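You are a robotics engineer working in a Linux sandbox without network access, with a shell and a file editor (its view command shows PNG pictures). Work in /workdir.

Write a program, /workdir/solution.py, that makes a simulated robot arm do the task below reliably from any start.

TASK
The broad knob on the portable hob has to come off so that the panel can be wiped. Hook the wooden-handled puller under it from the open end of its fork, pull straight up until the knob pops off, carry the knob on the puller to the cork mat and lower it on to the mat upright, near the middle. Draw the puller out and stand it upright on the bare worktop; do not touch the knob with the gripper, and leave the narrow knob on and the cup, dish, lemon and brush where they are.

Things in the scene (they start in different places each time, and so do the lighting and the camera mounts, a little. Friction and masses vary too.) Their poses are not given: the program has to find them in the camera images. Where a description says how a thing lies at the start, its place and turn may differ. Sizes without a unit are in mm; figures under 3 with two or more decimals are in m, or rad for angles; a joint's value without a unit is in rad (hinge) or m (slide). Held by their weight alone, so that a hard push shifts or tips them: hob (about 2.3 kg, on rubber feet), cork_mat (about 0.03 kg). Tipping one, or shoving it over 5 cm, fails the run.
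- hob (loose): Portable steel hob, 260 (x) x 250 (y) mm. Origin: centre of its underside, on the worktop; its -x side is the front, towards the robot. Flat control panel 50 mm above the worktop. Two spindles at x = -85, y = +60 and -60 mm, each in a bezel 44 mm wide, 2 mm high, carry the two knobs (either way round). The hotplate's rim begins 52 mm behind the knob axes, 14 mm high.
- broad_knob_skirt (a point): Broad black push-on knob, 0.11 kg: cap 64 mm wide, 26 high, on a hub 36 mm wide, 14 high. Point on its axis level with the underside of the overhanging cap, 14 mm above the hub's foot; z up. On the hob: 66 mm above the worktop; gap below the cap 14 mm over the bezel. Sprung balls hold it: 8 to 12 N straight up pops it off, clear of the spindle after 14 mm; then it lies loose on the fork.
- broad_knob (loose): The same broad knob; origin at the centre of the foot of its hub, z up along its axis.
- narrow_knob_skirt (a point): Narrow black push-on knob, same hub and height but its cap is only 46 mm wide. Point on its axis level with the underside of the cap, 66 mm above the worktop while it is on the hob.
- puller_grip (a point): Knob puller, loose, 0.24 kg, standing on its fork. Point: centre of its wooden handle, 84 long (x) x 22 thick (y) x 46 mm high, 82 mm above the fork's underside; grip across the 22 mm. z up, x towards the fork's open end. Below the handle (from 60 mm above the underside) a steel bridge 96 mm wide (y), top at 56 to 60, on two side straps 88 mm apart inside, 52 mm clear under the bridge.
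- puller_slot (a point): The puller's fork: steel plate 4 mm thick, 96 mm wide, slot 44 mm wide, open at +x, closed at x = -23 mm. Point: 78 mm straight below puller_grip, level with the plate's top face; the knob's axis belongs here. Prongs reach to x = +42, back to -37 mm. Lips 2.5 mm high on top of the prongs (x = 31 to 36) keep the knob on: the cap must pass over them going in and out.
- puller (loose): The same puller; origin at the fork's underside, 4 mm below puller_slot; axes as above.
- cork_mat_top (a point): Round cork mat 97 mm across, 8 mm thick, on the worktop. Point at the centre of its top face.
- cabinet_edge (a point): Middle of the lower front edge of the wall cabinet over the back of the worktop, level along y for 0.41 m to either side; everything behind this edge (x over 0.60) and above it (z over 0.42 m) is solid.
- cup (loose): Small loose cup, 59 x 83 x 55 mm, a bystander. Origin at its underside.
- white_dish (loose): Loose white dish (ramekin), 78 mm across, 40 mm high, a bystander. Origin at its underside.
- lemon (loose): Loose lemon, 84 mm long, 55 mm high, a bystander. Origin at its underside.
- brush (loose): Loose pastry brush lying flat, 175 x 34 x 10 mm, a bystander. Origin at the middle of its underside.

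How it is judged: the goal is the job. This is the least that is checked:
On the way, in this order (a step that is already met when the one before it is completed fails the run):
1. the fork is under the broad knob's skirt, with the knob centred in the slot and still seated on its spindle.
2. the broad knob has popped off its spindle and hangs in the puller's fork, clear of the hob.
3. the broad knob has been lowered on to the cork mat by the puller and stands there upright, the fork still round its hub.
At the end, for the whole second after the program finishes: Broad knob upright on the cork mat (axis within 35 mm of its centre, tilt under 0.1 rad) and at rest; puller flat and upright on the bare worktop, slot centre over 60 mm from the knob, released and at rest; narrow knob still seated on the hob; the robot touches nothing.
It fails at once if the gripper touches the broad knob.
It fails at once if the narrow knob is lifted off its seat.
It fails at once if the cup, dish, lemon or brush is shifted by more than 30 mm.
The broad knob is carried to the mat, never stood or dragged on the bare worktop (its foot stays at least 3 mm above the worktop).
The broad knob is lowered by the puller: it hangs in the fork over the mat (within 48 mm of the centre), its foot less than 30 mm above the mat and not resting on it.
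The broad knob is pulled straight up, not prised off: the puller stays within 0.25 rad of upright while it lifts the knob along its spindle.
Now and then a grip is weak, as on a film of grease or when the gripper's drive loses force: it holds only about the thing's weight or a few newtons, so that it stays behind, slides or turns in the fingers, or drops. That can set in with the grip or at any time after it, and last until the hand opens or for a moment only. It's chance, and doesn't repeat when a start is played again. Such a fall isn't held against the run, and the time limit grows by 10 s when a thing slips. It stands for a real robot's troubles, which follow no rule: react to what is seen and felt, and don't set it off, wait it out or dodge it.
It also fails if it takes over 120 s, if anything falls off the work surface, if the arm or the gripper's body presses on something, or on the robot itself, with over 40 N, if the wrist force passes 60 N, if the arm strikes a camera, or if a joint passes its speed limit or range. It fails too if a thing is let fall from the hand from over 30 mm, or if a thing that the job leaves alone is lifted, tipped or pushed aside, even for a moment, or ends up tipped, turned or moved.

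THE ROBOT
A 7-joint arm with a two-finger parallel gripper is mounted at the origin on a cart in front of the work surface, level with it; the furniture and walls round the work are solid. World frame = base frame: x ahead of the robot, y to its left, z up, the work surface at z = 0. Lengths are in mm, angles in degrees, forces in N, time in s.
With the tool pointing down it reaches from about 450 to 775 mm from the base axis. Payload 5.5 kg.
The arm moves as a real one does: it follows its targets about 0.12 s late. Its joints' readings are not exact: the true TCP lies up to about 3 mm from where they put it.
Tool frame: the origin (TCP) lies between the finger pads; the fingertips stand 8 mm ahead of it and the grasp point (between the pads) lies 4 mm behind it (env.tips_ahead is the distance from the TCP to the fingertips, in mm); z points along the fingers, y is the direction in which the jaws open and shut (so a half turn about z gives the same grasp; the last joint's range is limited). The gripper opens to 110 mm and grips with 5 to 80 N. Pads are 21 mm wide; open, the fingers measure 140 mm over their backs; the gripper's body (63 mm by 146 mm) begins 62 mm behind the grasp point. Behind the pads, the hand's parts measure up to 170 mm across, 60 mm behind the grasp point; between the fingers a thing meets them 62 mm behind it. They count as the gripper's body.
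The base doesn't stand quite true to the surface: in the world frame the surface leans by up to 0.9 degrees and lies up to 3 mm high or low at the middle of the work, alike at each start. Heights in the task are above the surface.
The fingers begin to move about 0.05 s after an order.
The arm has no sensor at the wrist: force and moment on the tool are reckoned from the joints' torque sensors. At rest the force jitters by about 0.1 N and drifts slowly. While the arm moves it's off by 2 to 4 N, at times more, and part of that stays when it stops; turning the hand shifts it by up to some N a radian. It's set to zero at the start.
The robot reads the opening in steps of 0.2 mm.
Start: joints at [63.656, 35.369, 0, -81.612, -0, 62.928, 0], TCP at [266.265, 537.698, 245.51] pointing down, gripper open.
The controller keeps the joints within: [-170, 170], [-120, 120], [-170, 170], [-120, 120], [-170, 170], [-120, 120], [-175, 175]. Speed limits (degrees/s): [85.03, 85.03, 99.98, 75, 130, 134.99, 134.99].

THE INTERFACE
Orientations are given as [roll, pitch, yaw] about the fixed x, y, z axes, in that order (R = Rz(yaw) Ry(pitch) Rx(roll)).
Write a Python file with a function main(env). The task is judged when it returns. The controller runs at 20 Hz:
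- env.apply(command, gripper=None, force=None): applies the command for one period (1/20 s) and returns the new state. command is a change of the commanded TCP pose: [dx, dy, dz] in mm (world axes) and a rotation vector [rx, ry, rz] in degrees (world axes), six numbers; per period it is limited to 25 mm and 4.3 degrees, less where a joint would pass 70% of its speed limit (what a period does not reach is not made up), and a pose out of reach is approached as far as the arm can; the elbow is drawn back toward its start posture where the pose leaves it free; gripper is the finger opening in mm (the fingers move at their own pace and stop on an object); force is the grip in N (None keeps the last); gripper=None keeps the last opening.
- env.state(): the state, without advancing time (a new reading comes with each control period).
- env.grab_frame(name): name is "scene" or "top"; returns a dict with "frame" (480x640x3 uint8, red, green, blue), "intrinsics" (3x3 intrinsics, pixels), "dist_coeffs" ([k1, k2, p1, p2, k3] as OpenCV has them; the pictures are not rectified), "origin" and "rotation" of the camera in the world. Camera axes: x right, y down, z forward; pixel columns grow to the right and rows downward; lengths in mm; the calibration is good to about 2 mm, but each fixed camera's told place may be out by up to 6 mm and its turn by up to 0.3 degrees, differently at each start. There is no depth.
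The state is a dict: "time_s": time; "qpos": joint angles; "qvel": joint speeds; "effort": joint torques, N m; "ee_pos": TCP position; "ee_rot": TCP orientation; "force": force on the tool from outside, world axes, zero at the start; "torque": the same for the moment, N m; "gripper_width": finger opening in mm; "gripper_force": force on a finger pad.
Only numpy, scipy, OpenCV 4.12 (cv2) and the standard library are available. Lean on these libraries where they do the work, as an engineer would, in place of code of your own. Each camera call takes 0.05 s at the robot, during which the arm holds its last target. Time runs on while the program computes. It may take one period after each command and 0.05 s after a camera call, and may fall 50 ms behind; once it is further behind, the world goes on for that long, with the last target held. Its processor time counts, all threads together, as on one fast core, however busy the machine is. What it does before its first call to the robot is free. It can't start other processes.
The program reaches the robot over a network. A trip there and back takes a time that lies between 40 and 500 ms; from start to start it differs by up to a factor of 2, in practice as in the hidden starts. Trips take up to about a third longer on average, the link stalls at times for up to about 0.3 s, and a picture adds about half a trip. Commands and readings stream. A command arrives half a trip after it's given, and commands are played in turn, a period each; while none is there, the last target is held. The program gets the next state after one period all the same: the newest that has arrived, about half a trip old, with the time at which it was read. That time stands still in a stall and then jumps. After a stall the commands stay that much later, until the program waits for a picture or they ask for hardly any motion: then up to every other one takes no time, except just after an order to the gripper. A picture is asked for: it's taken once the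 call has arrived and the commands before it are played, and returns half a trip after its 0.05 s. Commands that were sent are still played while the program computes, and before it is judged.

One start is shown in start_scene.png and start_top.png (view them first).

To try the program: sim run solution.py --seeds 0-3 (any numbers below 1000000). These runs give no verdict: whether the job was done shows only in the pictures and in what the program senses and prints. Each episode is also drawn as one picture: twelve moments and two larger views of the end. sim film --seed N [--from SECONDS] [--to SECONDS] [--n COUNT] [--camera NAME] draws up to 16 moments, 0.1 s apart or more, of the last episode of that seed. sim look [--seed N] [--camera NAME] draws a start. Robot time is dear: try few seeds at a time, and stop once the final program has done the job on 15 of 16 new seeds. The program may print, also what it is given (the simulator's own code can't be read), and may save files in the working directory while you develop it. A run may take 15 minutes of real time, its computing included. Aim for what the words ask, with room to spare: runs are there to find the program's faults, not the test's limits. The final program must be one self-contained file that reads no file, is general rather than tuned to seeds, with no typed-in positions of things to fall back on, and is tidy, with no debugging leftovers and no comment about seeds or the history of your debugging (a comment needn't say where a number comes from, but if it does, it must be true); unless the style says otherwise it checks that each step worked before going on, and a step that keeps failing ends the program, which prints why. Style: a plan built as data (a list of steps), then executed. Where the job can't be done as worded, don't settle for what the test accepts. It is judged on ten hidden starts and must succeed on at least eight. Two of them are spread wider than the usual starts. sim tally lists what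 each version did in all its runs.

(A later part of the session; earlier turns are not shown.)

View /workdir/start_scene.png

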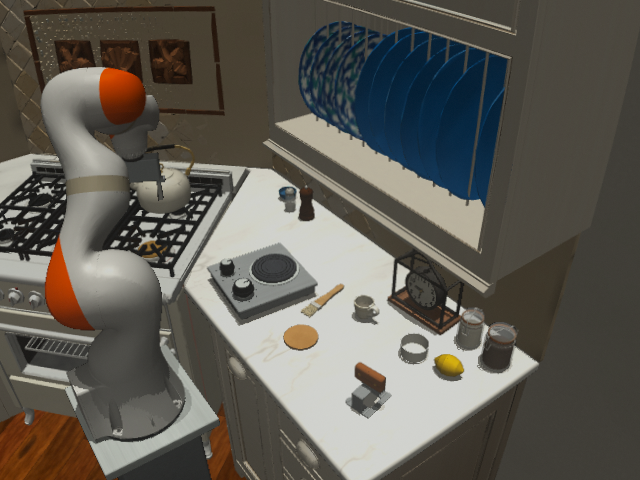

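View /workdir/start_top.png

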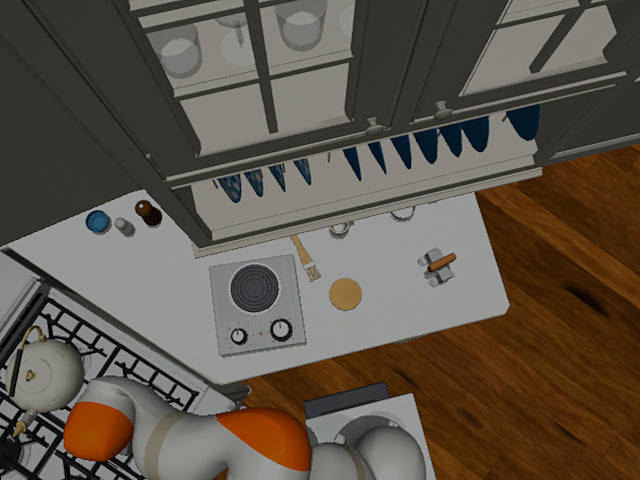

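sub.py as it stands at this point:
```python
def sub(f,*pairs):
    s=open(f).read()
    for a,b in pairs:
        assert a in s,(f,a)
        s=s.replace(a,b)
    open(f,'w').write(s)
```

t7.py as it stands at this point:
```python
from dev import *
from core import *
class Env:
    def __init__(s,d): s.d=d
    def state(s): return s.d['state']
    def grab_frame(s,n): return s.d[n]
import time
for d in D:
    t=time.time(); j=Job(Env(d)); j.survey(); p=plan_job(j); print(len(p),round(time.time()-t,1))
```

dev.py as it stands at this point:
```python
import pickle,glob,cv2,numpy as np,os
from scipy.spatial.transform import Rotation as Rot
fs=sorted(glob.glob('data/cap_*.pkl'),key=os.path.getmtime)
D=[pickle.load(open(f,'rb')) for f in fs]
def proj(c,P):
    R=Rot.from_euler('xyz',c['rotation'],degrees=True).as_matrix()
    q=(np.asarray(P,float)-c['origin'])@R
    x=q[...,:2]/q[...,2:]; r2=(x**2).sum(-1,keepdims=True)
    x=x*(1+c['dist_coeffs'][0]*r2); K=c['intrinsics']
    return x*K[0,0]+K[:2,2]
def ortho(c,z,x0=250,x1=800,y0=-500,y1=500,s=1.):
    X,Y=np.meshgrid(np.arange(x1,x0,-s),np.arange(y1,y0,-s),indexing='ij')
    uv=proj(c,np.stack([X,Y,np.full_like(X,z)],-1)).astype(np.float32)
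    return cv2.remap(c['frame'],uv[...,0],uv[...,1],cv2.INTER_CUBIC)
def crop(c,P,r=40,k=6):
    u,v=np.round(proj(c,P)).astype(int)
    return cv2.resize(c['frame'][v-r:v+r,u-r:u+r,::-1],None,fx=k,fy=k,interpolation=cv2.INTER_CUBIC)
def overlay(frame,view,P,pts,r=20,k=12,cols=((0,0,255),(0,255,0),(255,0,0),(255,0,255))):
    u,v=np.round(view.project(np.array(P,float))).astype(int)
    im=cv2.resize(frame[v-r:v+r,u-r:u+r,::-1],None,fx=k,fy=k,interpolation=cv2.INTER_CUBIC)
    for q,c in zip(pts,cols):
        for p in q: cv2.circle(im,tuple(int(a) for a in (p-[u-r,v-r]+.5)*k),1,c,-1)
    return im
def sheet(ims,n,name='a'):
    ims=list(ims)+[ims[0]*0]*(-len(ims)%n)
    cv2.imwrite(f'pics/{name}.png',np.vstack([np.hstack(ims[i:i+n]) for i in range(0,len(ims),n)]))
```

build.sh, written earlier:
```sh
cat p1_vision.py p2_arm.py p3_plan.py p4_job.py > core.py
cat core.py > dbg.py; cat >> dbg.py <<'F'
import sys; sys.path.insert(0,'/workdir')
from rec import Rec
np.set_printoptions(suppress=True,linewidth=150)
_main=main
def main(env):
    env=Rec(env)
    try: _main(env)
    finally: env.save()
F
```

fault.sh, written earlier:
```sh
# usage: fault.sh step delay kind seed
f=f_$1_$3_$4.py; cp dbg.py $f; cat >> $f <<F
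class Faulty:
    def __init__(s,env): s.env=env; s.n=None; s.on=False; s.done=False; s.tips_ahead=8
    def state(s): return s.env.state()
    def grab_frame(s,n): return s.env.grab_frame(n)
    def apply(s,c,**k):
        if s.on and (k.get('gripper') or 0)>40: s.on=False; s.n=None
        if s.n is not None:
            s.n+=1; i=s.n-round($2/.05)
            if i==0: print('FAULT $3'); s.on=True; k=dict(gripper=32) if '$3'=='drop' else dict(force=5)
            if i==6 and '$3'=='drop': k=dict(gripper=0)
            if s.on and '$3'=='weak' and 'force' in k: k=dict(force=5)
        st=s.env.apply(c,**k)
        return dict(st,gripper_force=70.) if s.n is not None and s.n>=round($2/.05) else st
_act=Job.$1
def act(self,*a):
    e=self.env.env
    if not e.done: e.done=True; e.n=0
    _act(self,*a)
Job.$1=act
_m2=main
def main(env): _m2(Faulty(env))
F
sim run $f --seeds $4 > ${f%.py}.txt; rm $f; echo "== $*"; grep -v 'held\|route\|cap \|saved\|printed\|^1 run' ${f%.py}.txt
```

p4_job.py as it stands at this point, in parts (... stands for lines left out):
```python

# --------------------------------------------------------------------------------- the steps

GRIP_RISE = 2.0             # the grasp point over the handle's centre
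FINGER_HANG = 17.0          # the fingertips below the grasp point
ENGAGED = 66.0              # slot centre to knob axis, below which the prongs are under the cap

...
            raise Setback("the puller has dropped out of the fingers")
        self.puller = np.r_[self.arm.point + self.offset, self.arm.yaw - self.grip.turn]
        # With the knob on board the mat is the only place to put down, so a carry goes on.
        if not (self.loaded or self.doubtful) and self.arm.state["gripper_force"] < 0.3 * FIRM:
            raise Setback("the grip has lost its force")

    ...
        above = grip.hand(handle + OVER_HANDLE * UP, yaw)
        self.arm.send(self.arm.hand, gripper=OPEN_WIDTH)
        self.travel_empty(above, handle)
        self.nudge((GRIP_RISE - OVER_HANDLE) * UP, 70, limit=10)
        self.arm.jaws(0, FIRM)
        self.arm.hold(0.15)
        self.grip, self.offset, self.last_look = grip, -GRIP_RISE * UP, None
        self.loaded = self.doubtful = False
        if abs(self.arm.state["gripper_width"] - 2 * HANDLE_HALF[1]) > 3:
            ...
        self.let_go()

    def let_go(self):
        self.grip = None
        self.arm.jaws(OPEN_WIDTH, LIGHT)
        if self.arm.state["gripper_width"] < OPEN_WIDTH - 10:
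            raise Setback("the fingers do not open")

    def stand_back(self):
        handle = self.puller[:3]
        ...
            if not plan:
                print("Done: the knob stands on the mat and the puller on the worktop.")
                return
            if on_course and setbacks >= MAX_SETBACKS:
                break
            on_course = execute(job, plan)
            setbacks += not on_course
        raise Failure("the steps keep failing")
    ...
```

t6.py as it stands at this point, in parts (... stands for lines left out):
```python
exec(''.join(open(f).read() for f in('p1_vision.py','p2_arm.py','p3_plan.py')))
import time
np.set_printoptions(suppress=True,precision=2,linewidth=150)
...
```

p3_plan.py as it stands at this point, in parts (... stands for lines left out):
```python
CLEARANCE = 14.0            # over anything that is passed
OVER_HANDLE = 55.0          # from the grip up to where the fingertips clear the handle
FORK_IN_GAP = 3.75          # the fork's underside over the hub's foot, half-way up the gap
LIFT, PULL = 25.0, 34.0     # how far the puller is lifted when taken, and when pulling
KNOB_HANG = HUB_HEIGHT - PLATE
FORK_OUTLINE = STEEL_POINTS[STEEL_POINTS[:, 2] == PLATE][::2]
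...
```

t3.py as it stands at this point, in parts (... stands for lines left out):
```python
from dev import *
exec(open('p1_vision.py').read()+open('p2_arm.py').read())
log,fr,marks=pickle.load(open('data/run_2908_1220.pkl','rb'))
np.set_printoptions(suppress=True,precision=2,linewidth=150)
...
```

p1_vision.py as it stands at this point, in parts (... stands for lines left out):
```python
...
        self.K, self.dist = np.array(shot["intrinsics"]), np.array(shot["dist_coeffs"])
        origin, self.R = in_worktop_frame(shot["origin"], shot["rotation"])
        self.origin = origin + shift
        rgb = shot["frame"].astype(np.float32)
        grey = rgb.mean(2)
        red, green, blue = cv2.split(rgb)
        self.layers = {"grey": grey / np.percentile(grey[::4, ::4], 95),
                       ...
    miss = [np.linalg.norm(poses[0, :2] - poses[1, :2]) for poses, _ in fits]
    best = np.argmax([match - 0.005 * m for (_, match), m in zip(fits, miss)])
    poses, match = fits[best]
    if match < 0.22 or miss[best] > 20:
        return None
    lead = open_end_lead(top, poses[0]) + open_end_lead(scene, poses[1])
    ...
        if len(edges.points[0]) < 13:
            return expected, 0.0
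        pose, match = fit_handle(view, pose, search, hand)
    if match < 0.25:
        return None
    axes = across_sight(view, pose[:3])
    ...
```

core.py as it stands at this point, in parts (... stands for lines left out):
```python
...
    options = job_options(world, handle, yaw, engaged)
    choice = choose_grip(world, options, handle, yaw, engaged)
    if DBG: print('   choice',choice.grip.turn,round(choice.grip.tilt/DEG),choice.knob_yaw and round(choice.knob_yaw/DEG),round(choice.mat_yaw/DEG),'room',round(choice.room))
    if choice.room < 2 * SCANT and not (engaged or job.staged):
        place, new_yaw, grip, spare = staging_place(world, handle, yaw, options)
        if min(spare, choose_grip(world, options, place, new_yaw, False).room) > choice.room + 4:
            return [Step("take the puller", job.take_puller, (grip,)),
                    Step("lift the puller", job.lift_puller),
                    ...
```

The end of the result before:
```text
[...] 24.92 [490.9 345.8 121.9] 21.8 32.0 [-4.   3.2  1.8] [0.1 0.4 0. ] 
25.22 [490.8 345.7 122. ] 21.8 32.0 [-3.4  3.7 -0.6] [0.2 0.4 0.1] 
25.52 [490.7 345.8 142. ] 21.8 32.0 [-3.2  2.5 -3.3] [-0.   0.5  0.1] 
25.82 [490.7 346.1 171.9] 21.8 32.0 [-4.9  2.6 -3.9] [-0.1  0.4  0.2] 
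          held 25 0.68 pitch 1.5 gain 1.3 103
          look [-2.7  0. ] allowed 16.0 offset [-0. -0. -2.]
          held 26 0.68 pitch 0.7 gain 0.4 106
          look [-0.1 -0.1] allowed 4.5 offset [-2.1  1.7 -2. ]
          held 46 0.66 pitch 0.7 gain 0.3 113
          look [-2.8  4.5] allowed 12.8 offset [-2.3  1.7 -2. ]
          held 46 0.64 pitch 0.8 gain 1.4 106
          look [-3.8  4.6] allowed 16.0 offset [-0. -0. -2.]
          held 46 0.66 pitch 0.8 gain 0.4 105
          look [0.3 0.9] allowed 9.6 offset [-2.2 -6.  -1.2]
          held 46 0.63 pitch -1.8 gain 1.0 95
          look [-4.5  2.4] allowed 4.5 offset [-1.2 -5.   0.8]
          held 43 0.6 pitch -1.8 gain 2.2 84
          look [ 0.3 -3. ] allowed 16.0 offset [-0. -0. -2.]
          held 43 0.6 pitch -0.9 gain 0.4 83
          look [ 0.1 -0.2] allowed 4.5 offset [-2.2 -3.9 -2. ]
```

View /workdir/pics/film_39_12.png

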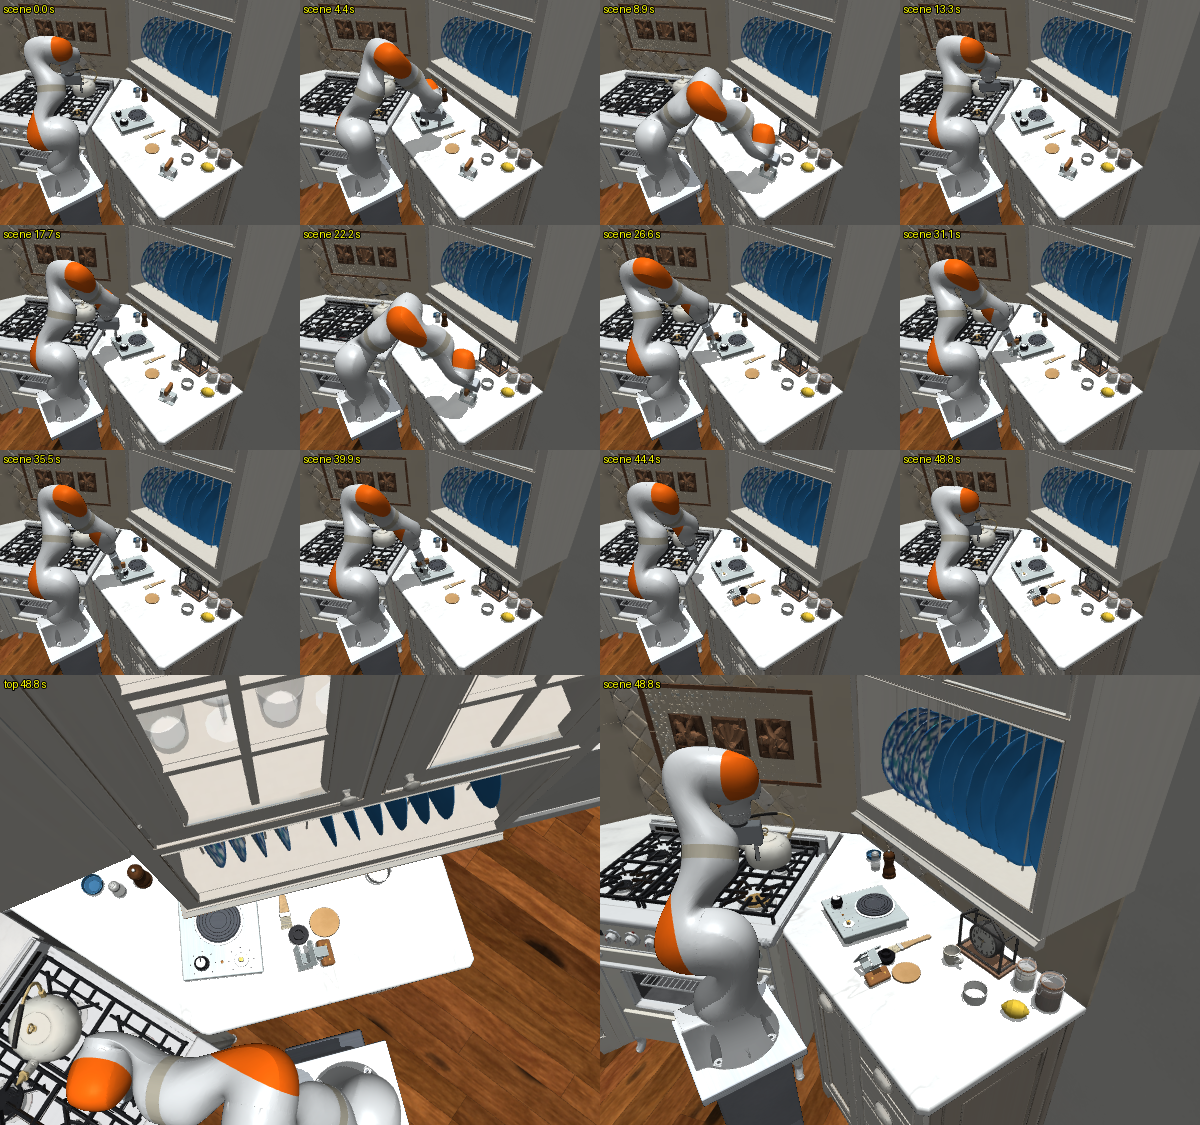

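```bash
cd /workdir; python3 - <<'E'
from sub import sub
sub('p4_job.py',
("< 0.3 * FIRM","< 0.65 * FIRM"),
("GRIP_RISE = 2.0             # the grasp point over the handle's centre\n",""),
("(GRIP_RISE - OVER_HANDLE) * UP","-OVER_HANDLE * UP"),("grip, -GRIP_RISE * UP, None","grip, np.zeros(3), None"),
('''        self.grip = None
        self.arm.jaws(OPEN_WIDTH, LIGHT)
''','''        self.grip = None
        if self.arm.empty:                # shut fingers may be wedged on top of the handle
            self.arm.stream([self.arm.hand + np.r_[8 * UP, 0, 0]], 60)
        self.arm.jaws(OPEN_WIDTH, FIRM)
'''),
("            if on_course and setbacks >= MAX_SETBACKS:\n                break\n","            if setbacks > MAX_SETBACKS:\n                break\n"))
sub('p3_plan.py',("25.0, 34.0","25.0, 31.0"))
sub('p1_vision.py',
('''        rgb = shot["frame"].astype(np.float32)
''','''        haze = np.percentile(shot["frame"][::4, ::4], 1)
        rgb = np.maximum(shot["frame"].astype(np.float32) - np.float32(haze), 0)
'''),("match < 0.22","match < 0.2"),("match < 0.25","match < 0.2"))
E
sh build.sh; python3 t7.py | grep 'lead\|choice' | paste - -; sed -i 's/^sheet.*//' t1.py; python3 - <<'E'
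from dev import *
from core import *
for d in D: print(np.percentile(d['scene']['frame'][::4,::4],1),np.percentile(d['top']['frame'][::4,::4],1),end=' | ')
E
```

```text
   lead 26 match 0.73 miss 3.4	   choice 0.0 10 22 68 room 27
   lead -43 match 0.38 miss 5.9	   choice 0.0 10 98 60 room 26
   lead 29 match 0.7 miss 1.9	   choice 0.0 15 82 38 room 26
   lead -31 match 0.66 miss 4.1	   choice 0.0 -45 135 105 room 18
   lead 26 match 0.68 miss 5.0	   choice 0.0 10 -15 68 room 26
   lead -44 match 0.58 miss 5.8	   choice 0.0 15 -22 30 room 23
   lead -26 match 0.44 miss 1.1	   choice 0.0 10 7 38 room 24
   lead -22 match 0.52 miss 3.5	   choice 0.0 -45 120 112 room 24
   lead -21 match 0.53 miss 2.0	   choice 0.0 10 -7 7 room 28
   lead 19 match 0.7 miss 5.6	   choice 3.141592653589793 -20 -7 -82 room 29
   lead 31 match 0.61 miss 5.3	   choice 0.0 5 0.0 30 room 26
   lead 29 match 0.69 miss 1.7	   choice 0.0 10 -22 -112 room 25
4.0 0.0 | 9.0 0.0 | 4.0 0.0 | 4.0 0.0 | 4.0 0.0 | 5.0 0.0 | 8.0 0.0 | 11.0 0.0 | 11.0 0.0 | 4.0 0.0 | 8.0 2.0 | 3.0 0.0 |
```

```bash
cd /workdir; python3 - <<'E'
from sub import sub
sub('p1_vision.py',('''        haze = np.percentile(shot["frame"][::4, ::4], 1)
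        rgb = np.maximum(shot["frame"].astype(np.float32) - np.float32(haze), 0)
''','''        rgb = shot["frame"].astype(np.float32)
'''))
E
echo "grep -v DBG core.py > solution.py" >> build.sh; sh build.sh
sed 's/choice.room < 2 \* SCANT and/True and/; s/> choice.room + 4/> 0/' dbg.py > stg.py; sim run stg.py --seeds 3 > r1 & sh fault.sh pull_knob 1.9 drop 9 > r2; wait; cat r1 r2 | grep -v '  look\|lead\|held\|cap '
```

```bash
cd /workdir; sed -n '/^# -* planning/,$p' solution.py | head -c 29000
```

```text
seed 3: ran (64.98 s, 3.33 s of it while the program computed)
  peaks (forces smoothed over 0.04 s; joint_speed as a share of its limit): {'wrist_N': 16.58, 'joint_speed': 0.59}
  printed:
       puller [[481.55, -335.64, 83.5, 3.94], [482.81, -331.57, 83.5, 3.97]] knob [562.5 204.1  92. ] True mat [ 476. -103.    8.]
       choice 0.0 -45 135 105 room 18
      0.0 s  take the puller
          route room 27 z 255.0
      8.9 s  lift the puller
     10.0 s  stand it within better reach
          route room 38 z 108.0
     15.6 s  stand back
          route room 35 z 255.0
       puller [[464.91, -350.56, 83.5, -0.0], [466.86, -346.21, 83.5, 0.02]] knob [562.5 204.1  92. ] True mat [ 476. -103.    8.]
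       choice 0.0 15 15 52 room 25
     20.5 s  take the puller
          route room 51 z 255.0
     28.1 s  lift the puller
     29.2 s  bring the fork to the knob
          route room 31 z 190.0
          touch -0.2 [ 0.3 -2.2  1.1]
     37.7 s  hook the knob
          slot err -0.4 0.1
     43.7 s  pull the knob
     46.4 s  carry the knob to the mat
          route room 19 z 183.0
     50.3 s  lower the knob
          mat force 19.9
     52.9 s  draw the puller out
     56.4 s  stand the puller
     57.8 s  stand back
          route room 40 z 255.0
       puller [[408.58, -193.87, 83.5, 0.93], [409.71, -190.57, 83.5, 0.93]] knob [ 474.1 -106.1   48. ] False mat [ 476. -103.    8.]
    Done: the knob stands on the mat and the puller on the worktop.
    saved 2923_1143
seed 3 drawn, picture: /workdir/pics/film_41_3.png
1 run
== pull_knob 1.9 drop 9
seed 9: ran (67.96 s, 3.09 s of it while the program computed)
  peaks (forces smoothed over 0.04 s; joint_speed as a share of its limit): {'wrist_N': 17.28, 'joint_speed': 0.53}
       puller [[446.71, -280.27, 83.5, 0.51], [446.07, -285.83, 83.5, 0.52]] knob [562.8 345.7  92. ] True mat [457. -88.   8.]
       choice 3.141592653589793 -20 -7 -82 room 29
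      0.0 s  take the puller
      9.0 s  lift the puller
     10.3 s  bring the fork to the knob
          touch 0.3 [-4.3  2.9  2.5]
     21.4 s  hook the knob
          slot err 0.4 -0.5
     27.6 s  pull the knob
    FAULT drop
    Setback: the grip has lost its force.
     30.4 s  put the puller down
     32.7 s  stand back
       puller [[570.14, 343.08, 133.5, -0.14], [570.32, 345.92, 133.5, -0.12]] knob [562.8 345.7  92. ] True mat [457. -88.   8.]
       choice 3.141592653589793 -25 None -82 room 36
     36.6 s  take the puller
     43.4 s  hook the knob
          slot err -0.3 -0.1
     45.8 s  pull the knob
     48.6 s  carry the knob to the mat
     53.7 s  lower the knob
          mat force 20.6
     56.3 s  draw the puller out
     59.9 s  stand the puller
     61.4 s  stand back
       puller [[442.74, 26.37, 83.5, 4.86], [441.38, 23.46, 83.5, 4.84]] knob [460.4 -87.3  48. ] False mat [457. -88.   8.]
    Done: the knob stands on the mat and the puller on the worktop.
seed 9 drawn, picture: /workdir/pics/film_42_9.png
```

```text
# ---------------------------------------------------------------------------------- planning

STAND_OFF = 75.0            # slot centre to knob axis, before the fork goes in
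DRAW_OUT = 110.0            # slot centre to mat centre, where the puller is stood
CLEARANCE = 14.0            # over anything that is passed
OVER_HANDLE = 55.0          # from the grip up to where the fingertips clear the handle
FORK_IN_GAP = 3.75          # the fork's underside over the hub's foot, half-way up the gap
LIFT, PULL = 25.0, 31.0     # how far the puller is lifted when taken, and when pulling
KNOB_HANG = HUB_HEIGHT - PLATE
FORK_OUTLINE = STEEL_POINTS[STEEL_POINTS[:, 2] == PLATE][::2]
TILTS = np.arange(-45, 46, 5) * DEG
AMPLE, SCANT = 25.0, 6.0    # room beyond which more is no better, and the least to work with


@dataclass
class Grip:
    turn: float             # hand yaw minus puller yaw: none or half a turn
    tilt: float

    def hand(self, handle, yaw):
        return hand_pose(handle, yaw + self.turn, self.tilt)


GRIPS = [Grip(turn, tilt) for turn in (0.0, np.pi) for tilt in TILTS]


@dataclass
class World:
    """What the cameras showed. The knob and mat points are centres of their top faces."""
    knob: np.ndarray
    narrow: np.ndarray
    mat: np.ndarray
    eye: np.ndarray                       # the scene camera
    clutter: np.ndarray = None
    seated: bool = True                   # the broad knob is on its spindle
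    spindle: np.ndarray = field(init=False)

    def __post_init__(self):
        self.spindle = self.knob.copy()
        across = unit(self.narrow - self.knob) * [1, 1, 0]
        back = np.cross(across, UP) * np.sign(across[1])
        middle = (self.knob + self.narrow) / 2
        self.hotplate = middle + (52 + HOTPLATE_R) * back
        cells = np.stack([Plan2D.X, Plan2D.Y], -1) - (middle + 85 * back)[:2]
        outside = np.abs(cells @ np.array([back, across]).T[:2]) - [130, 125]
        self.hob = np.linalg.norm(np.maximum(outside, 0), axis=-1) + np.minimum(outside.max(-1), 0)

    @property
    def knob_foot(self):
        return self.knob[2] - KNOB_HEIGHT

    @property
    def knob_obstacle(self):
        return self.knob, BROAD_R, self.knob[2]

    def bare(self, points):
        """Distance to the nearest of the hob, the bystanders and the worktop's edge."""
        return Plan2D.read(np.minimum(self.hob, self.clutter), points)

    def support(self, point):
        """Height of what a thing put down here would stand on."""
        if Plan2D.read(self.hob, point[None])[0] < 0:
            return PANEL_Z
        return MAT_Z if apart(point, self.mat) < MAT_R else 0.0

    def skyline(self, points, extra):
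        """Height that the fork or fingers must pass over. `extra`: more (centre, radius, height)."""
        things = [(Plan2D.read(self.hob, points), SKIRT_Z), (Plan2D.read(self.clutter, points), 55)]
        for centre, radius, height in [(self.narrow, NARROW_R, KNOB_TOP_Z), (self.mat, MAT_R, MAT_Z),
                                       *extra]:
            things.append((apart(points, centre) - radius, height))
        return np.maximum(np.max([h - np.maximum(d - PULLER_R - 15, 0) for d, h in things], 0), 0)


def apart(a, b):
    return np.linalg.norm((a - b)[..., :2], axis=-1)


def at_height(point, z):
    return np.asarray(point) * [1, 1, 0] + z * UP


def over_knob(world, yaw):
    """Where the handle waits before the fork is let down in front of the knob."""
    return at_height(world.knob - STAND_OFF * heading(yaw), world.knob[2] + CLEARANCE + HANDLE_Z)


def over_mat(world):
    return world.mat + (CLEARANCE + 6 + KNOB_HANG + HANDLE_Z) * UP


def fork_outline(centres, yaws):
    """World points on the fork's outline, for slot centres (..., 3) and yaws (...)."""
    x, y = FORK_OUTLINE[:, :1], FORK_OUTLINE[:, 1:2]
    return (centres[..., None, :] + x * heading(yaws)[..., None, :]
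            + y * heading(yaws + np.pi / 2)[..., None, :])


def handle_in_sight(world, grip, handles, yaws):
    """Room-like score for how much of the held handle's outline the scene camera would see."""
    counts = []
    for handle, yaw in zip(handles, yaws):
        R = attitude(yaw)
        hand = (handle, tool_rotation(grip.hand(handle, yaw)), HAND_BOXES)
        counts.append((~hidden(handle + HANDLE_LOWER_RIM @ R.T, world.eye, [hand])).sum())
    hands = grip.hand(handles, yaws)
    return np.minimum(6.0 * (np.array(counts) - 6),
                      sight_past_forearm(hands, elbow_at(wrist_at(hands)), world.eye) - 15)


HANDLE_LOWER_RIM = np.array([(x, 0, -23) for x in range(-42, 43, 7)]
                            + [(x, 0, z) for x in (-42, 42) for z in range(-16, 20, 7)], float)


def standing_room(grip, handle, yaw):
    """Room for taking or leaving a standing puller."""
    return np.minimum(room(grip.hand(handle, yaw)), room(grip.hand(handle + OVER_HANDLE * UP, yaw)))


def hooking_room(world, yaws):
    """Room for the fork on its way under the knob; the prongs must also land on the panel."""
    centres = world.knob - np.linspace(0, STAND_OFF, 4)[:, None, None] * heading(yaws)
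    outline = fork_outline(centres, yaws)
    if not world.seated:
        return 1.5 * world.bare(outline).min((0, 2))

    def gap(centre, radius):
        return apart(outline, centre).min((0, 2)) - radius

    return np.min([2.5 * gap(world.hotplate, HOTPLATE_R), gap(world.narrow, NARROW_R),
                   -1.4 * Plan2D.read(world.hob, outline[-1]).min(-1)], 0)


def parking_room(world, yaws):
    centres = world.mat - np.linspace(0, DRAW_OUT, 5)[:, None, None] * heading(yaws)
    return world.bare(fork_outline(centres, yaws)).min((0, 2)) - 3


def ample(rooms):
    return np.minimum(rooms, AMPLE) + 0.1 * np.minimum(rooms, 2 * AMPLE)


def best_heading(world, grip, target, yaws, free, stations, hand_yaw):
    """The yaw with most room at the stations (distance behind `target`, handle height), and that
    room. Little turning away from `hand_yaw` is preferred."""
    yaws, free = yaws[free > 0], free[free > 0]
    if not len(yaws):
        return 0.0, -np.inf
    places = [at_height(target - back * heading(yaws), z) for back, z in stations]
    rooms = np.min([free, *(room(grip.hand(p, yaws)) for p in places)], 0)
    turning = 6 * np.abs(grip.hand(places[0], yaws)[:, 3] - hand_yaw)
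    likely = np.argsort(turning - ample(rooms))[:8]
    sight = handle_in_sight(world, grip, places[0][likely], yaws[likely])
    rooms = np.minimum(rooms[likely], sight)
    best = np.argmax(ample(rooms) - turning[likely])
    return yaws[likely][best], rooms[best]


def job_options(world, handle, yaw, hooked):
    """For each grip: the yaw at the knob, the yaw at the mat, and the room they leave."""
    yaws = np.arange(-180, 180, 7.5) * DEG
    at_knob, at_mat = hooking_room(world, yaws), parking_room(world, yaws)
    low = world.knob_foot + HANDLE_Z
    knob_stations = [(STAND_OFF, low), (STAND_OFF, over_knob(world, 0)[2]), (0, low), (0, low + PULL)]
    mat_stations = [(0, over_mat(world)[2]), (0, MAT_Z + HANDLE_Z), (DRAW_OUT, HANDLE_Z),
                    (DRAW_OUT, HANDLE_Z + OVER_HANDLE)]
    options = []
    for grip in GRIPS:
        knob_yaw, knob_room, hand_yaw = None, np.inf, grip.hand(handle, yaw)[3]
        if not hooked:
            knob_yaw, knob_room = best_heading(world, grip, world.knob, yaws, at_knob, knob_stations,
                                               grip.hand(world.knob, 0.0)[3])
            hand_yaw = grip.hand(world.knob, knob_yaw)[3]
        mat_yaw, mat_room = best_heading(world, grip, world.mat, yaws, at_mat, mat_stations, hand_yaw)
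        options.append((knob_yaw, mat_yaw, min(knob_room, mat_room)))
    return options


def merit(rooms):
    """Rates one room per grip (last axis), preferring an upright hand."""
    return ample(rooms) - np.array([15 * grip.tilt ** 2 for grip in GRIPS])


def bare_places(world, near):
    """Handle points and yaws for standing the puller on the bare worktop, near a point."""
    spots = at_height(np.stack([Plan2D.X, Plan2D.Y, Plan2D.X], -1)[::12, ::12].reshape(-1, 3), HANDLE_Z)
    free = np.min([world.bare(spots), apart(spots, world.mat) - MAT_R,
                   apart(spots, world.knob) - BROAD_R], 0)
    spots = spots[(free > PULLER_R + 15) & (np.abs(spots[:, 1]) < 400)]
    if not len(spots):
        raise Failure("there is no bare place for the puller")
    spots = spots[np.argsort(apart(spots, near))[:80]]
    return np.repeat(spots, 12, 0), np.tile(np.arange(12) * 30 * DEG, len(spots))


def staging_place(world, handle, yaw, options):
    """A bare place and yaw where one grip can stand the puller and another take it for the job."""
    spots, yaws = bare_places(world, handle)
    pick_rooms = [standing_room(grip, handle, yaw) for grip in GRIPS]
    job_rooms = [option[2] for option in options]
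    there = np.stack([standing_room(grip, spots, yaws) for grip in GRIPS], -1)
    first, second = merit(np.minimum(there, pick_rooms)), merit(np.minimum(there, job_rooms))
    score = np.minimum(first.max(1), second.max(1))
    best = np.argmax(score + 0.1 * second.max(1) - 0.02 * apart(spots, handle))
    grip = first[best].argmax()
    return spots[best], yaws[best], GRIPS[grip], min(there[best, grip], pick_rooms[grip])


def route(world, start, goal, hang, extra=(), slope=0.8):
    """A path of hand poses that passes over things, and the least room along it.

    `hang` is how far the hand or its load reaches below the grasp point. The wrist swings round
    the base; of a family of such curves the shortest and lowest with enough room is taken.
    """
    ends = np.array([start, goal])
    wrists = wrist_at(ends)
    ends[:, 0], ends[:, 1] = np.hypot(*wrists.T[:2]), np.arctan2(*wrists.T[1::-1])
    s = np.linspace(0, 1, 25)
    bow, wave = np.sin(np.pi * s), np.sin(2 * np.pi * s)
    bulges = np.array(list(product((0, -100, -70, -45, -20, 20, 50), (0, -25, 25),
                                   (0, -1, -0.5, 0.5, 1), (0, -0.4, 0.4))))
    paths = np.tile(ends[0] + s[:, None] * (ends[1] - ends[0]), (len(bulges), 1, 1))
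    radius = paths[..., 0] + bulges[:, :1] * bow + bulges[:, 1:2] * wave
    paths[..., 3] += bulges[:, 2:3] * bow + bulges[:, 3:] * wave
    paths[..., :3] = radius[..., None] * heading(paths[..., 1]) + WRIST_TO_GRASP * tool_axis(paths)
    steps = np.diff(paths, axis=1)
    strides = np.linalg.norm(steps[..., :2], axis=-1)
    gone = np.pad(np.cumsum(strides, 1), ((0, 0), (1, 0)))
    paths[..., 2] = np.max([world.skyline(paths[..., :3], extra) + CLEARANCE + hang,
                            start[2] - slope * gone, goal[2] - slope * (gone[:, -1:] - gone)], 0)
    paths[..., 2] = np.maximum(paths[..., 2], min(start[2], goal[2]))
    rooms = room(paths)
    enough = np.minimum(rooms, AMPLE)
    seconds = np.hypot(strides / 250, steps[..., 3] / (60 * DEG)).sum(1)
    best = np.argmax(enough.min(1) + enough.mean(1) - 3 * seconds - 0.15 * paths[..., 2].mean(1))
    return paths[best], rooms[best].min()


@dataclass
class Choice:
    grip: Grip
    knob_yaw: float
    mat_yaw: float
    room: float


def choose_grip(world, options, handle, yaw, hooked):
    """The best grip on the standing puller for the rest of the job, its journeys included."""
    rooms = np.minimum([option[2] for option in options],
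                       [standing_room(grip, handle, yaw) for grip in GRIPS])
    checked = set()
    while (best := int(merit(rooms).argmax())) not in checked and len(checked) < 8:
        checked.add(best)
        grip, (knob_yaw, mat_yaw, _) = GRIPS[best], options[best]
        hand = grip.hand(handle + LIFT * UP, yaw)
        if not hooked:
            _, spare = route(world, hand, grip.hand(over_knob(world, knob_yaw), knob_yaw), HANDLE_Z,
                             [world.knob_obstacle])
            rooms[best] = min(rooms[best], spare)
            hand = grip.hand(at_height(world.knob, world.knob_foot + HANDLE_Z + PULL), knob_yaw)
        _, spare = route(world, hand, grip.hand(over_mat(world), mat_yaw), HANDLE_Z + KNOB_HANG)
        rooms[best] = min(rooms[best], spare)
    best = max(checked, key=lambda i: merit(rooms)[i])
    return Choice(GRIPS[best], *options[best][:2], rooms[best])


# --------------------------------------------------------------------------------- the steps

FINGER_HANG = 17.0          # the fingertips below the grasp point
ENGAGED = 66.0              # slot centre to knob axis, below which the prongs are under the cap


class Job:
    """The arm, what is known of the world, and the actions that plans are made of.

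    Targets are in the scene camera's terms, with heights above the worktop. `offset` leads from
    the arm's grasp point to the held handle in those terms; each look and touch renews it.
    """

    def __init__(self, env):
        self.env, self.arm = env, Arm(env)
        self.lookout = self.arm.hand.copy()
        self.world = self.puller = self.grip = self.last_look = self.black = None
        self.shift, self.offset = np.zeros(3), np.zeros(3)
        self.sag = 0.0                    # how much lower than expected the handle last looked
        self.loaded = False               # the knob hangs in the fork
        self.placed = False               # the knob has been lowered on to the mat
        self.doubtful = False             # the grip is known to be bad
        self.staged = False               # the puller has been stood within better reach

    # Seeing

    def survey(self):
        """Find everything, with the arm out of the way."""
        shots = [self.env.grab_frame(name) for name in ("top", "scene")]
        if self.world is None:
            self.first_survey(*shots)
        top, scene = View(shots[0], self.shift), View(shots[1], -self.shift)
        world = self.world
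        if world.clutter is None:
            poses = find_puller(top, scene, (0.0,), 0.0, 0.0)
        else:
            # A knob in the fork hides the edges that tell the open end.
            round_knob = self.loaded or apart(self.puller[:3], world.knob) < 45
            poses = find_puller(top, scene, (0.0, PANEL_Z), self.puller[3], 200 if round_knob else 10)
        if poses is None:
            raise Failure("the puller is not seen standing upright")
        floor = world.support(poses[0, :3])
        for view, pose in zip((top, scene), poses):
            pose[:3] = view.slide(pose[:3], floor + HANDLE_Z)
        self.puller = poses.mean(0)[:4]
        if world.clutter is None:
            world.clutter = find_clutter(top, scene, world.hob, world.mat, self.puller[:3])
        else:
            mat, quality = fit_mat(scene, world.mat, 30)
            if quality > 0.4:
                world.mat = mat
            self.find_knob_again(top, scene)
            if self.last_look and apart(self.puller[:3], self.last_look[0]) < 100:
                self.puller[:2] = poses[1, :2] - self.offset[:2]

    def first_survey(self, *shots):
        """Find the knobs and the mat, and split the cameras' disagreement between them."""
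        top, scene = map(View, shots)
        above = [*find_knobs(top), find_mat(top)]
        fits = [fit_knob(scene, above[0], 26), fit_knob(scene, above[1], 26, NARROW_DISC_R, NARROW_R),
                fit_mat(scene, above[2], 26)]
        if min(quality for _, quality in fits) < 0.15:
            raise Failure("the cameras do not agree about the knobs and the mat")
        aside = np.array([point for point, _ in fits])
        self.shift = (aside - above)[:2].mean(0) / 2
        self.black = cap_brightness(scene, aside[0])
        self.world = World(above[0] + self.shift, above[1] + self.shift, aside[2] - self.shift,
                           scene.origin - self.shift)

    def find_knob_again(self, top, scene):
        """The broad knob is either in plain sight or hidden under the puller."""
        world, slot = self.world, self.puller[:3]
        for z, region in ((KNOB_TOP_Z, Plan2D.distance(world.spindle) < 30),
                          (KNOB_HEIGHT, (world.hob > 0) & (world.clutter > 0) & (Plan2D.Y < 350))):
            score = knob_score(top, z, BROAD_DISC_R, BROAD_R) * region * (Plan2D.distance(slot) > 50)
            peak = Plan2D.peaks(score, 1)[0]
            if score[tuple(peak)] > 0.4:
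                world.seated = z == KNOB_TOP_Z
                knob = fit_knob(top, Plan2D.point(peak, z), 4)[0]
                if not world.seated:
                    knob = top.slide(knob, world.support(knob) + KNOB_HEIGHT)
                world.knob = knob
                return
        world.seated = apart(slot, world.spindle) < ENGAGED + 20 and not self.loaded
        if not (world.seated or self.placed):
            world.knob = at_height(slot, world.support(slot) + KNOB_HEIGHT)
        if apart(slot, world.knob) > ENGAGED + 20:
            raise Failure("the broad knob is not seen standing upright")

    @property
    def handle(self):
        return self.arm.hand[:3] + self.offset

    @property
    def yaw(self):
        return self.arm.hand[3] - self.grip.turn

    def look(self):
        """Measure where the held puller is. It must not have moved in the fingers."""
        view = View(self.env.grab_frame("scene"), -self.shift)
        expected, hand_rotation = np.r_[self.handle, self.yaw, 0, 0], tool_rotation(self.arm.hand)
        allowed = 16.0
        if self.last_look:
            allowed = (4.5 + 0.008 * apart(self.handle, self.last_look[0])
                       + 10 * abs(np.sin((self.yaw - self.last_look[1]) / 2)))
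        if sight_past_forearm(self.arm.hand, self.arm.elbow, view.origin) < 0:
            return None
        seen = fit_held(view, expected, hand_rotation, 20)
        if seen is None:
            self.sag = 18.0
            raise Setback("the handle is not seen in the fingers")
        pose, pitch = seen
        moved = pose[:3] - expected[:3]
        self.sag = max(0.0, -1.5 * moved[2])
        if np.linalg.norm(moved) > allowed or abs(pitch) > 5 * DEG:
            raise Setback("the puller has slipped in the fingers")
        if pose is not expected or self.last_look:
            self.offset += view.slide(pose[:3], expected[2]) - expected[:3]
            self.last_look = (self.handle, self.yaw)
        return view

    def check_knob_in_fork(self, view):
        if view is None:
            return
        R = attitude(self.yaw)
        fork = self.handle - HANDLE_Z * UP
        solids = [(fork, R, PULLER_BOXES), (self.handle, tool_rotation(self.arm.hand), HAND_BOXES)]
        brightness = cap_brightness(view, fork + (KNOB_HEIGHT - KNOB_HANG) * UP, solids)
        if brightness is not None and brightness > self.black + 0.12:
            raise Setback("the knob is not seen in the fork")

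    # Moving

    def check_grip(self):
        """While the puller is held: note where it is, and raise a setback if it is going."""
        if self.grip is None:
            return
        if self.arm.empty:
            raise Setback("the puller has dropped out of the fingers")
        self.puller = np.r_[self.arm.point + self.offset, self.arm.yaw - self.grip.turn]
        # With the knob on board the mat is the only place to put down, so a carry goes on.
        if not (self.loaded or self.doubtful) and self.arm.state["gripper_force"] < 0.65 * FIRM:
            raise Setback("the grip has lost its force")

    def move(self, path, speed, limit=22.0, settle=True, give=2.5):
        """Follow hand poses; back off if the force changes by more than `limit` on the way."""
        arm, before = self.arm, self.arm.force

        def bumped():
            self.check_grip()
            return np.linalg.norm(arm.force - before) > limit

        if arm.stream(path, speed, bumped) or settle and not arm.settle(bumped, give):
            arm.back_off()
            raise Setback("the arm ran into something")

    def nudge(self, by, speed, **options):
        self.move([self.arm.hand + np.r_[by, 0, 0]], speed, **options)

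    def travel(self, goal, hang, extra=(), slope=0.8, speed=250):
        path, spare = route(self.world, self.arm.hand, goal, hang, extra, slope)
        if spare < min(0, room(self.arm.hand)) - 3:
            raise Failure("no path keeps the arm clear of the cabinet and within its reach")
        if path[0, 2] > self.arm.hand[2] + 3:
            self.move(path[:1], 100, settle=False)
        self.move(path, speed, settle=False)
        self.move([goal], 100, give=0)

    def travel_empty(self, goal, handle):
        things = [self.world.knob_obstacle, (handle, HANDLE_HALF[0], handle[2] + HANDLE_HALF[2])]
        self.travel(goal, FINGER_HANG, things, 0.3, 290)

    def carry(self, handle, yaw, spare=0.0):
        """Take the held puller, and the knob if it hangs there, to a pose."""
        goal = self.grip.hand(handle - self.offset, yaw)
        hang = HANDLE_Z - self.offset[2] + spare
        if self.loaded:
            self.travel(goal, hang + KNOB_HANG, speed=180)
        else:
            self.travel(goal, hang, [self.world.knob_obstacle])

    def touch_down(self, surface):
        """Rest the fork on a surface, and correct the handle's height from that."""
        above, start = self.handle[2] - HANDLE_Z - surface, 4.5 + self.sag
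        if above > start:
            self.nudge((start - above) * UP, 60, limit=8)
        contact = self.arm.feel(min(above, start) + 7, lead=1.0)
        if contact is None:
            self.check_grip()
            raise Setback("the fork did not touch down")
        touched = np.r_[self.arm.hand[:2], contact]
        ray = touched + self.offset - self.world.eye
        self.offset += ray * (surface + HANDLE_Z - contact - self.offset[2]) / ray[2]

    def fork_to(self, z):
        """Bring the fork's underside to a height nearby."""
        self.nudge((z + HANDLE_Z - self.handle[2]) * UP, 30, limit=50)

    # Actions

    def take_puller(self, grip):
        handle, yaw = self.puller[:3], self.puller[3]
        above = grip.hand(handle + OVER_HANDLE * UP, yaw)
        self.arm.send(self.arm.hand, gripper=OPEN_WIDTH)
        self.travel_empty(above, handle)
        self.nudge(-OVER_HANDLE * UP, 70, limit=10)
        self.arm.jaws(0, FIRM)
        self.arm.hold(0.15)
        self.grip, self.offset, self.last_look = grip, np.zeros(3), None
        self.loaded = self.doubtful = False
        if abs(self.arm.state["gripper_width"] - 2 * HANDLE_HALF[1]) > 3:
            raise Setback("the fingers did not close on the handle")
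        with suppress(Setback):           # the fingers have the handle, even if it is hard to see
            self.look()
        self.sag = 0.0

    def lift_puller(self):
        self.nudge(LIFT * UP, 80)
        if self.last_look:
            self.look()

    def approach_knob(self, yaw):
        """Let the fork down in front of the knob, and find the height of the gap by touch."""
        world = self.world
        place = over_knob(world, yaw)
        self.carry(place, yaw)
        self.look()
        self.nudge(place - self.handle, 60, settle=False)
        self.touch_down(world.support(world.knob))

    def hook_knob(self):
        """Slide the fork under the cap, yielding sideways if a prong meets the hub."""
        world, arm = self.world, self.arm
        ahead, left = heading(self.yaw), heading(self.yaw + np.pi / 2)
        self.fork_to(world.knob_foot + FORK_IN_GAP)
        self.look()
        self.nudge(left * ((world.knob - self.handle) @ left), 20, settle=False)
        goal = arm.hand + np.r_[ahead * ((world.knob - self.handle) @ ahead), 0, 0]
        for _ in range(4):
            push = arm.push_to(goal, 16, 7.0, self.check_grip)
            if push is None:
                break
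            short = (goal[:3] - arm.point) @ ahead
            self.move([goal - np.r_[(short + 4) * ahead, 0, 0]], 30, limit=50)
            if short < 6 and abs(push @ left) < abs(push @ ahead):
                break                     # the hub met the end of the slot
            aside = np.r_[np.clip(push @ left / 2, -3, 3) * left, 0, 0]
            self.move([arm.hand + aside], 20)
            goal = goal + aside
        else:
            raise Setback("the fork does not go under the knob")
        self.look()
        if apart(self.handle, world.knob) > 9:
            raise Setback("the knob is not in the middle of the slot")

    def pull_knob(self):
        rise = self.world.knob_foot + PULL + HANDLE_Z - self.handle[2]
        self.nudge(rise * UP, 14, limit=25)
        self.check_knob_in_fork(self.look())
        self.loaded, self.world.seated = True, False

    def carry_knob(self, yaw):
        place = over_mat(self.world)
        self.carry(place, yaw)
        self.check_knob_in_fork(self.look())
        self.nudge(place - self.handle, 60, settle=False)

    def lower_knob(self):
        """Go down with a light grip until the knob stands and the fork lies flat on the mat."""
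        arm, before = self.arm, self.arm.force[2]
        arm.soften()
        self.nudge((MAT_Z + HANDLE_Z - 2.5 - self.handle[2]) * UP, 20, limit=35)
        self.world.knob = at_height(self.handle, MAT_Z + KNOB_HEIGHT)
        self.placed = True
        arm.hold(0.2)
        if arm.force[2] < before + 5:
            raise Setback("the fork is not felt to rest on the mat")
        self.offset[2] = MAT_Z + HANDLE_Z - arm.point[2]
        arm.jaws(0, FIRM)
        self.loaded = False

    def draw_out(self):
        ahead = heading(self.yaw)
        self.fork_to(MAT_Z + FORK_IN_GAP)
        self.look()
        self.nudge(ahead * ((self.world.mat - self.handle) @ ahead - DRAW_OUT), 50, limit=10)

    def restand_puller(self, place, yaw):
        self.staged = True
        self.carry(place + LIFT * UP, yaw)
        if self.last_look:
            self.look()
        self.set_down()

    def set_down(self):
        """Put the puller straight down with a grip so light that it settles flat by itself."""
        arm = self.arm
        if not arm.empty:
            drop = self.handle[2] - HANDLE_Z - self.world.support(self.handle) - max(self.sag - 4, 0)
            arm.soften()
            before = arm.force[2]
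            arm.stream([arm.hand - np.r_[max(drop, 0) * UP, 0, 0]], 25,
                       lambda: arm.empty or arm.force[2] > before + 25)
            self.puller = np.r_[self.handle, self.yaw]
            arm.hold(0.2)
        self.let_go()

    def let_go(self):
        self.grip = None
        if self.arm.empty:                # shut fingers may be wedged on top of the handle
            self.arm.stream([self.arm.hand + np.r_[8 * UP, 0, 0]], 60)
        self.arm.jaws(OPEN_WIDTH, FIRM)
        if self.arm.state["gripper_width"] < OPEN_WIDTH - 10:
            raise Setback("the fingers do not open")

    def stand_back(self):
        handle = self.puller[:3]
        self.travel_empty(self.lookout, at_height(handle, self.world.support(handle) + HANDLE_Z))

    def can_stand_here(self):
        world, handle = self.world, self.handle
        if self.loaded or self.placed:
            return True
        if apart(handle, world.knob) < ENGAGED and handle[2] < world.knob_foot + HANDLE_Z + PULL + 1:
            return not world.seated or Plan2D.read(world.hob, handle[None])[0] < -8
        return world.bare(handle[None])[0] > PULLER_R and apart(handle, world.mat) > MAT_R + PULLER_R

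    def carry_to_bare_place(self):
        world, grip, ahead = self.world, self.grip, heading(self.yaw)
        self.doubtful = True
        if apart(self.handle, world.knob) < ENGAGED and self.handle[2] < world.knob[2] + HANDLE_Z:
            self.nudge(ahead * ((world.knob - self.handle) @ ahead - STAND_OFF), 40)
        spots, yaws = bare_places(world, self.handle)
        turn = np.abs(grip.hand(spots, yaws)[:, 3] - self.arm.hand[3])
        best = np.argmax(ample(standing_room(grip, spots, yaws))
                         - 0.05 * apart(spots, self.handle) - 5 * turn)
        self.carry(spots[best] + 40 * UP, yaws[best], spare=15)


# ---------------------------------------------------------------------------------- the plan

@dataclass
class Step:
    name: str
    action: object
    arguments: tuple = ()


def plan_job(job):
    """The steps that lead from what was last seen to the finished job; none if it is done."""
    world, handle, yaw = job.world, job.puller[:3], job.puller[3]
    engaged = apart(handle, world.knob) < ENGAGED
    finish = [Step("draw the puller out", job.draw_out), Step("stand the puller", job.set_down),
              Step("stand back", job.stand_back)]

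    if job.placed and apart(world.knob, world.mat) < 28:
        if apart(handle, world.mat) > 88:
            return []
        parked = at_height(world.mat - DRAW_OUT * heading(yaw), HANDLE_Z)
        rooms = [min(standing_room(grip, handle, yaw), standing_room(grip, parked, yaw)) for grip in GRIPS]
        return [Step("take the puller", job.take_puller, (GRIPS[merit(np.array(rooms)).argmax()],)),
                *finish]

    job.placed = False
    options = job_options(world, handle, yaw,
```

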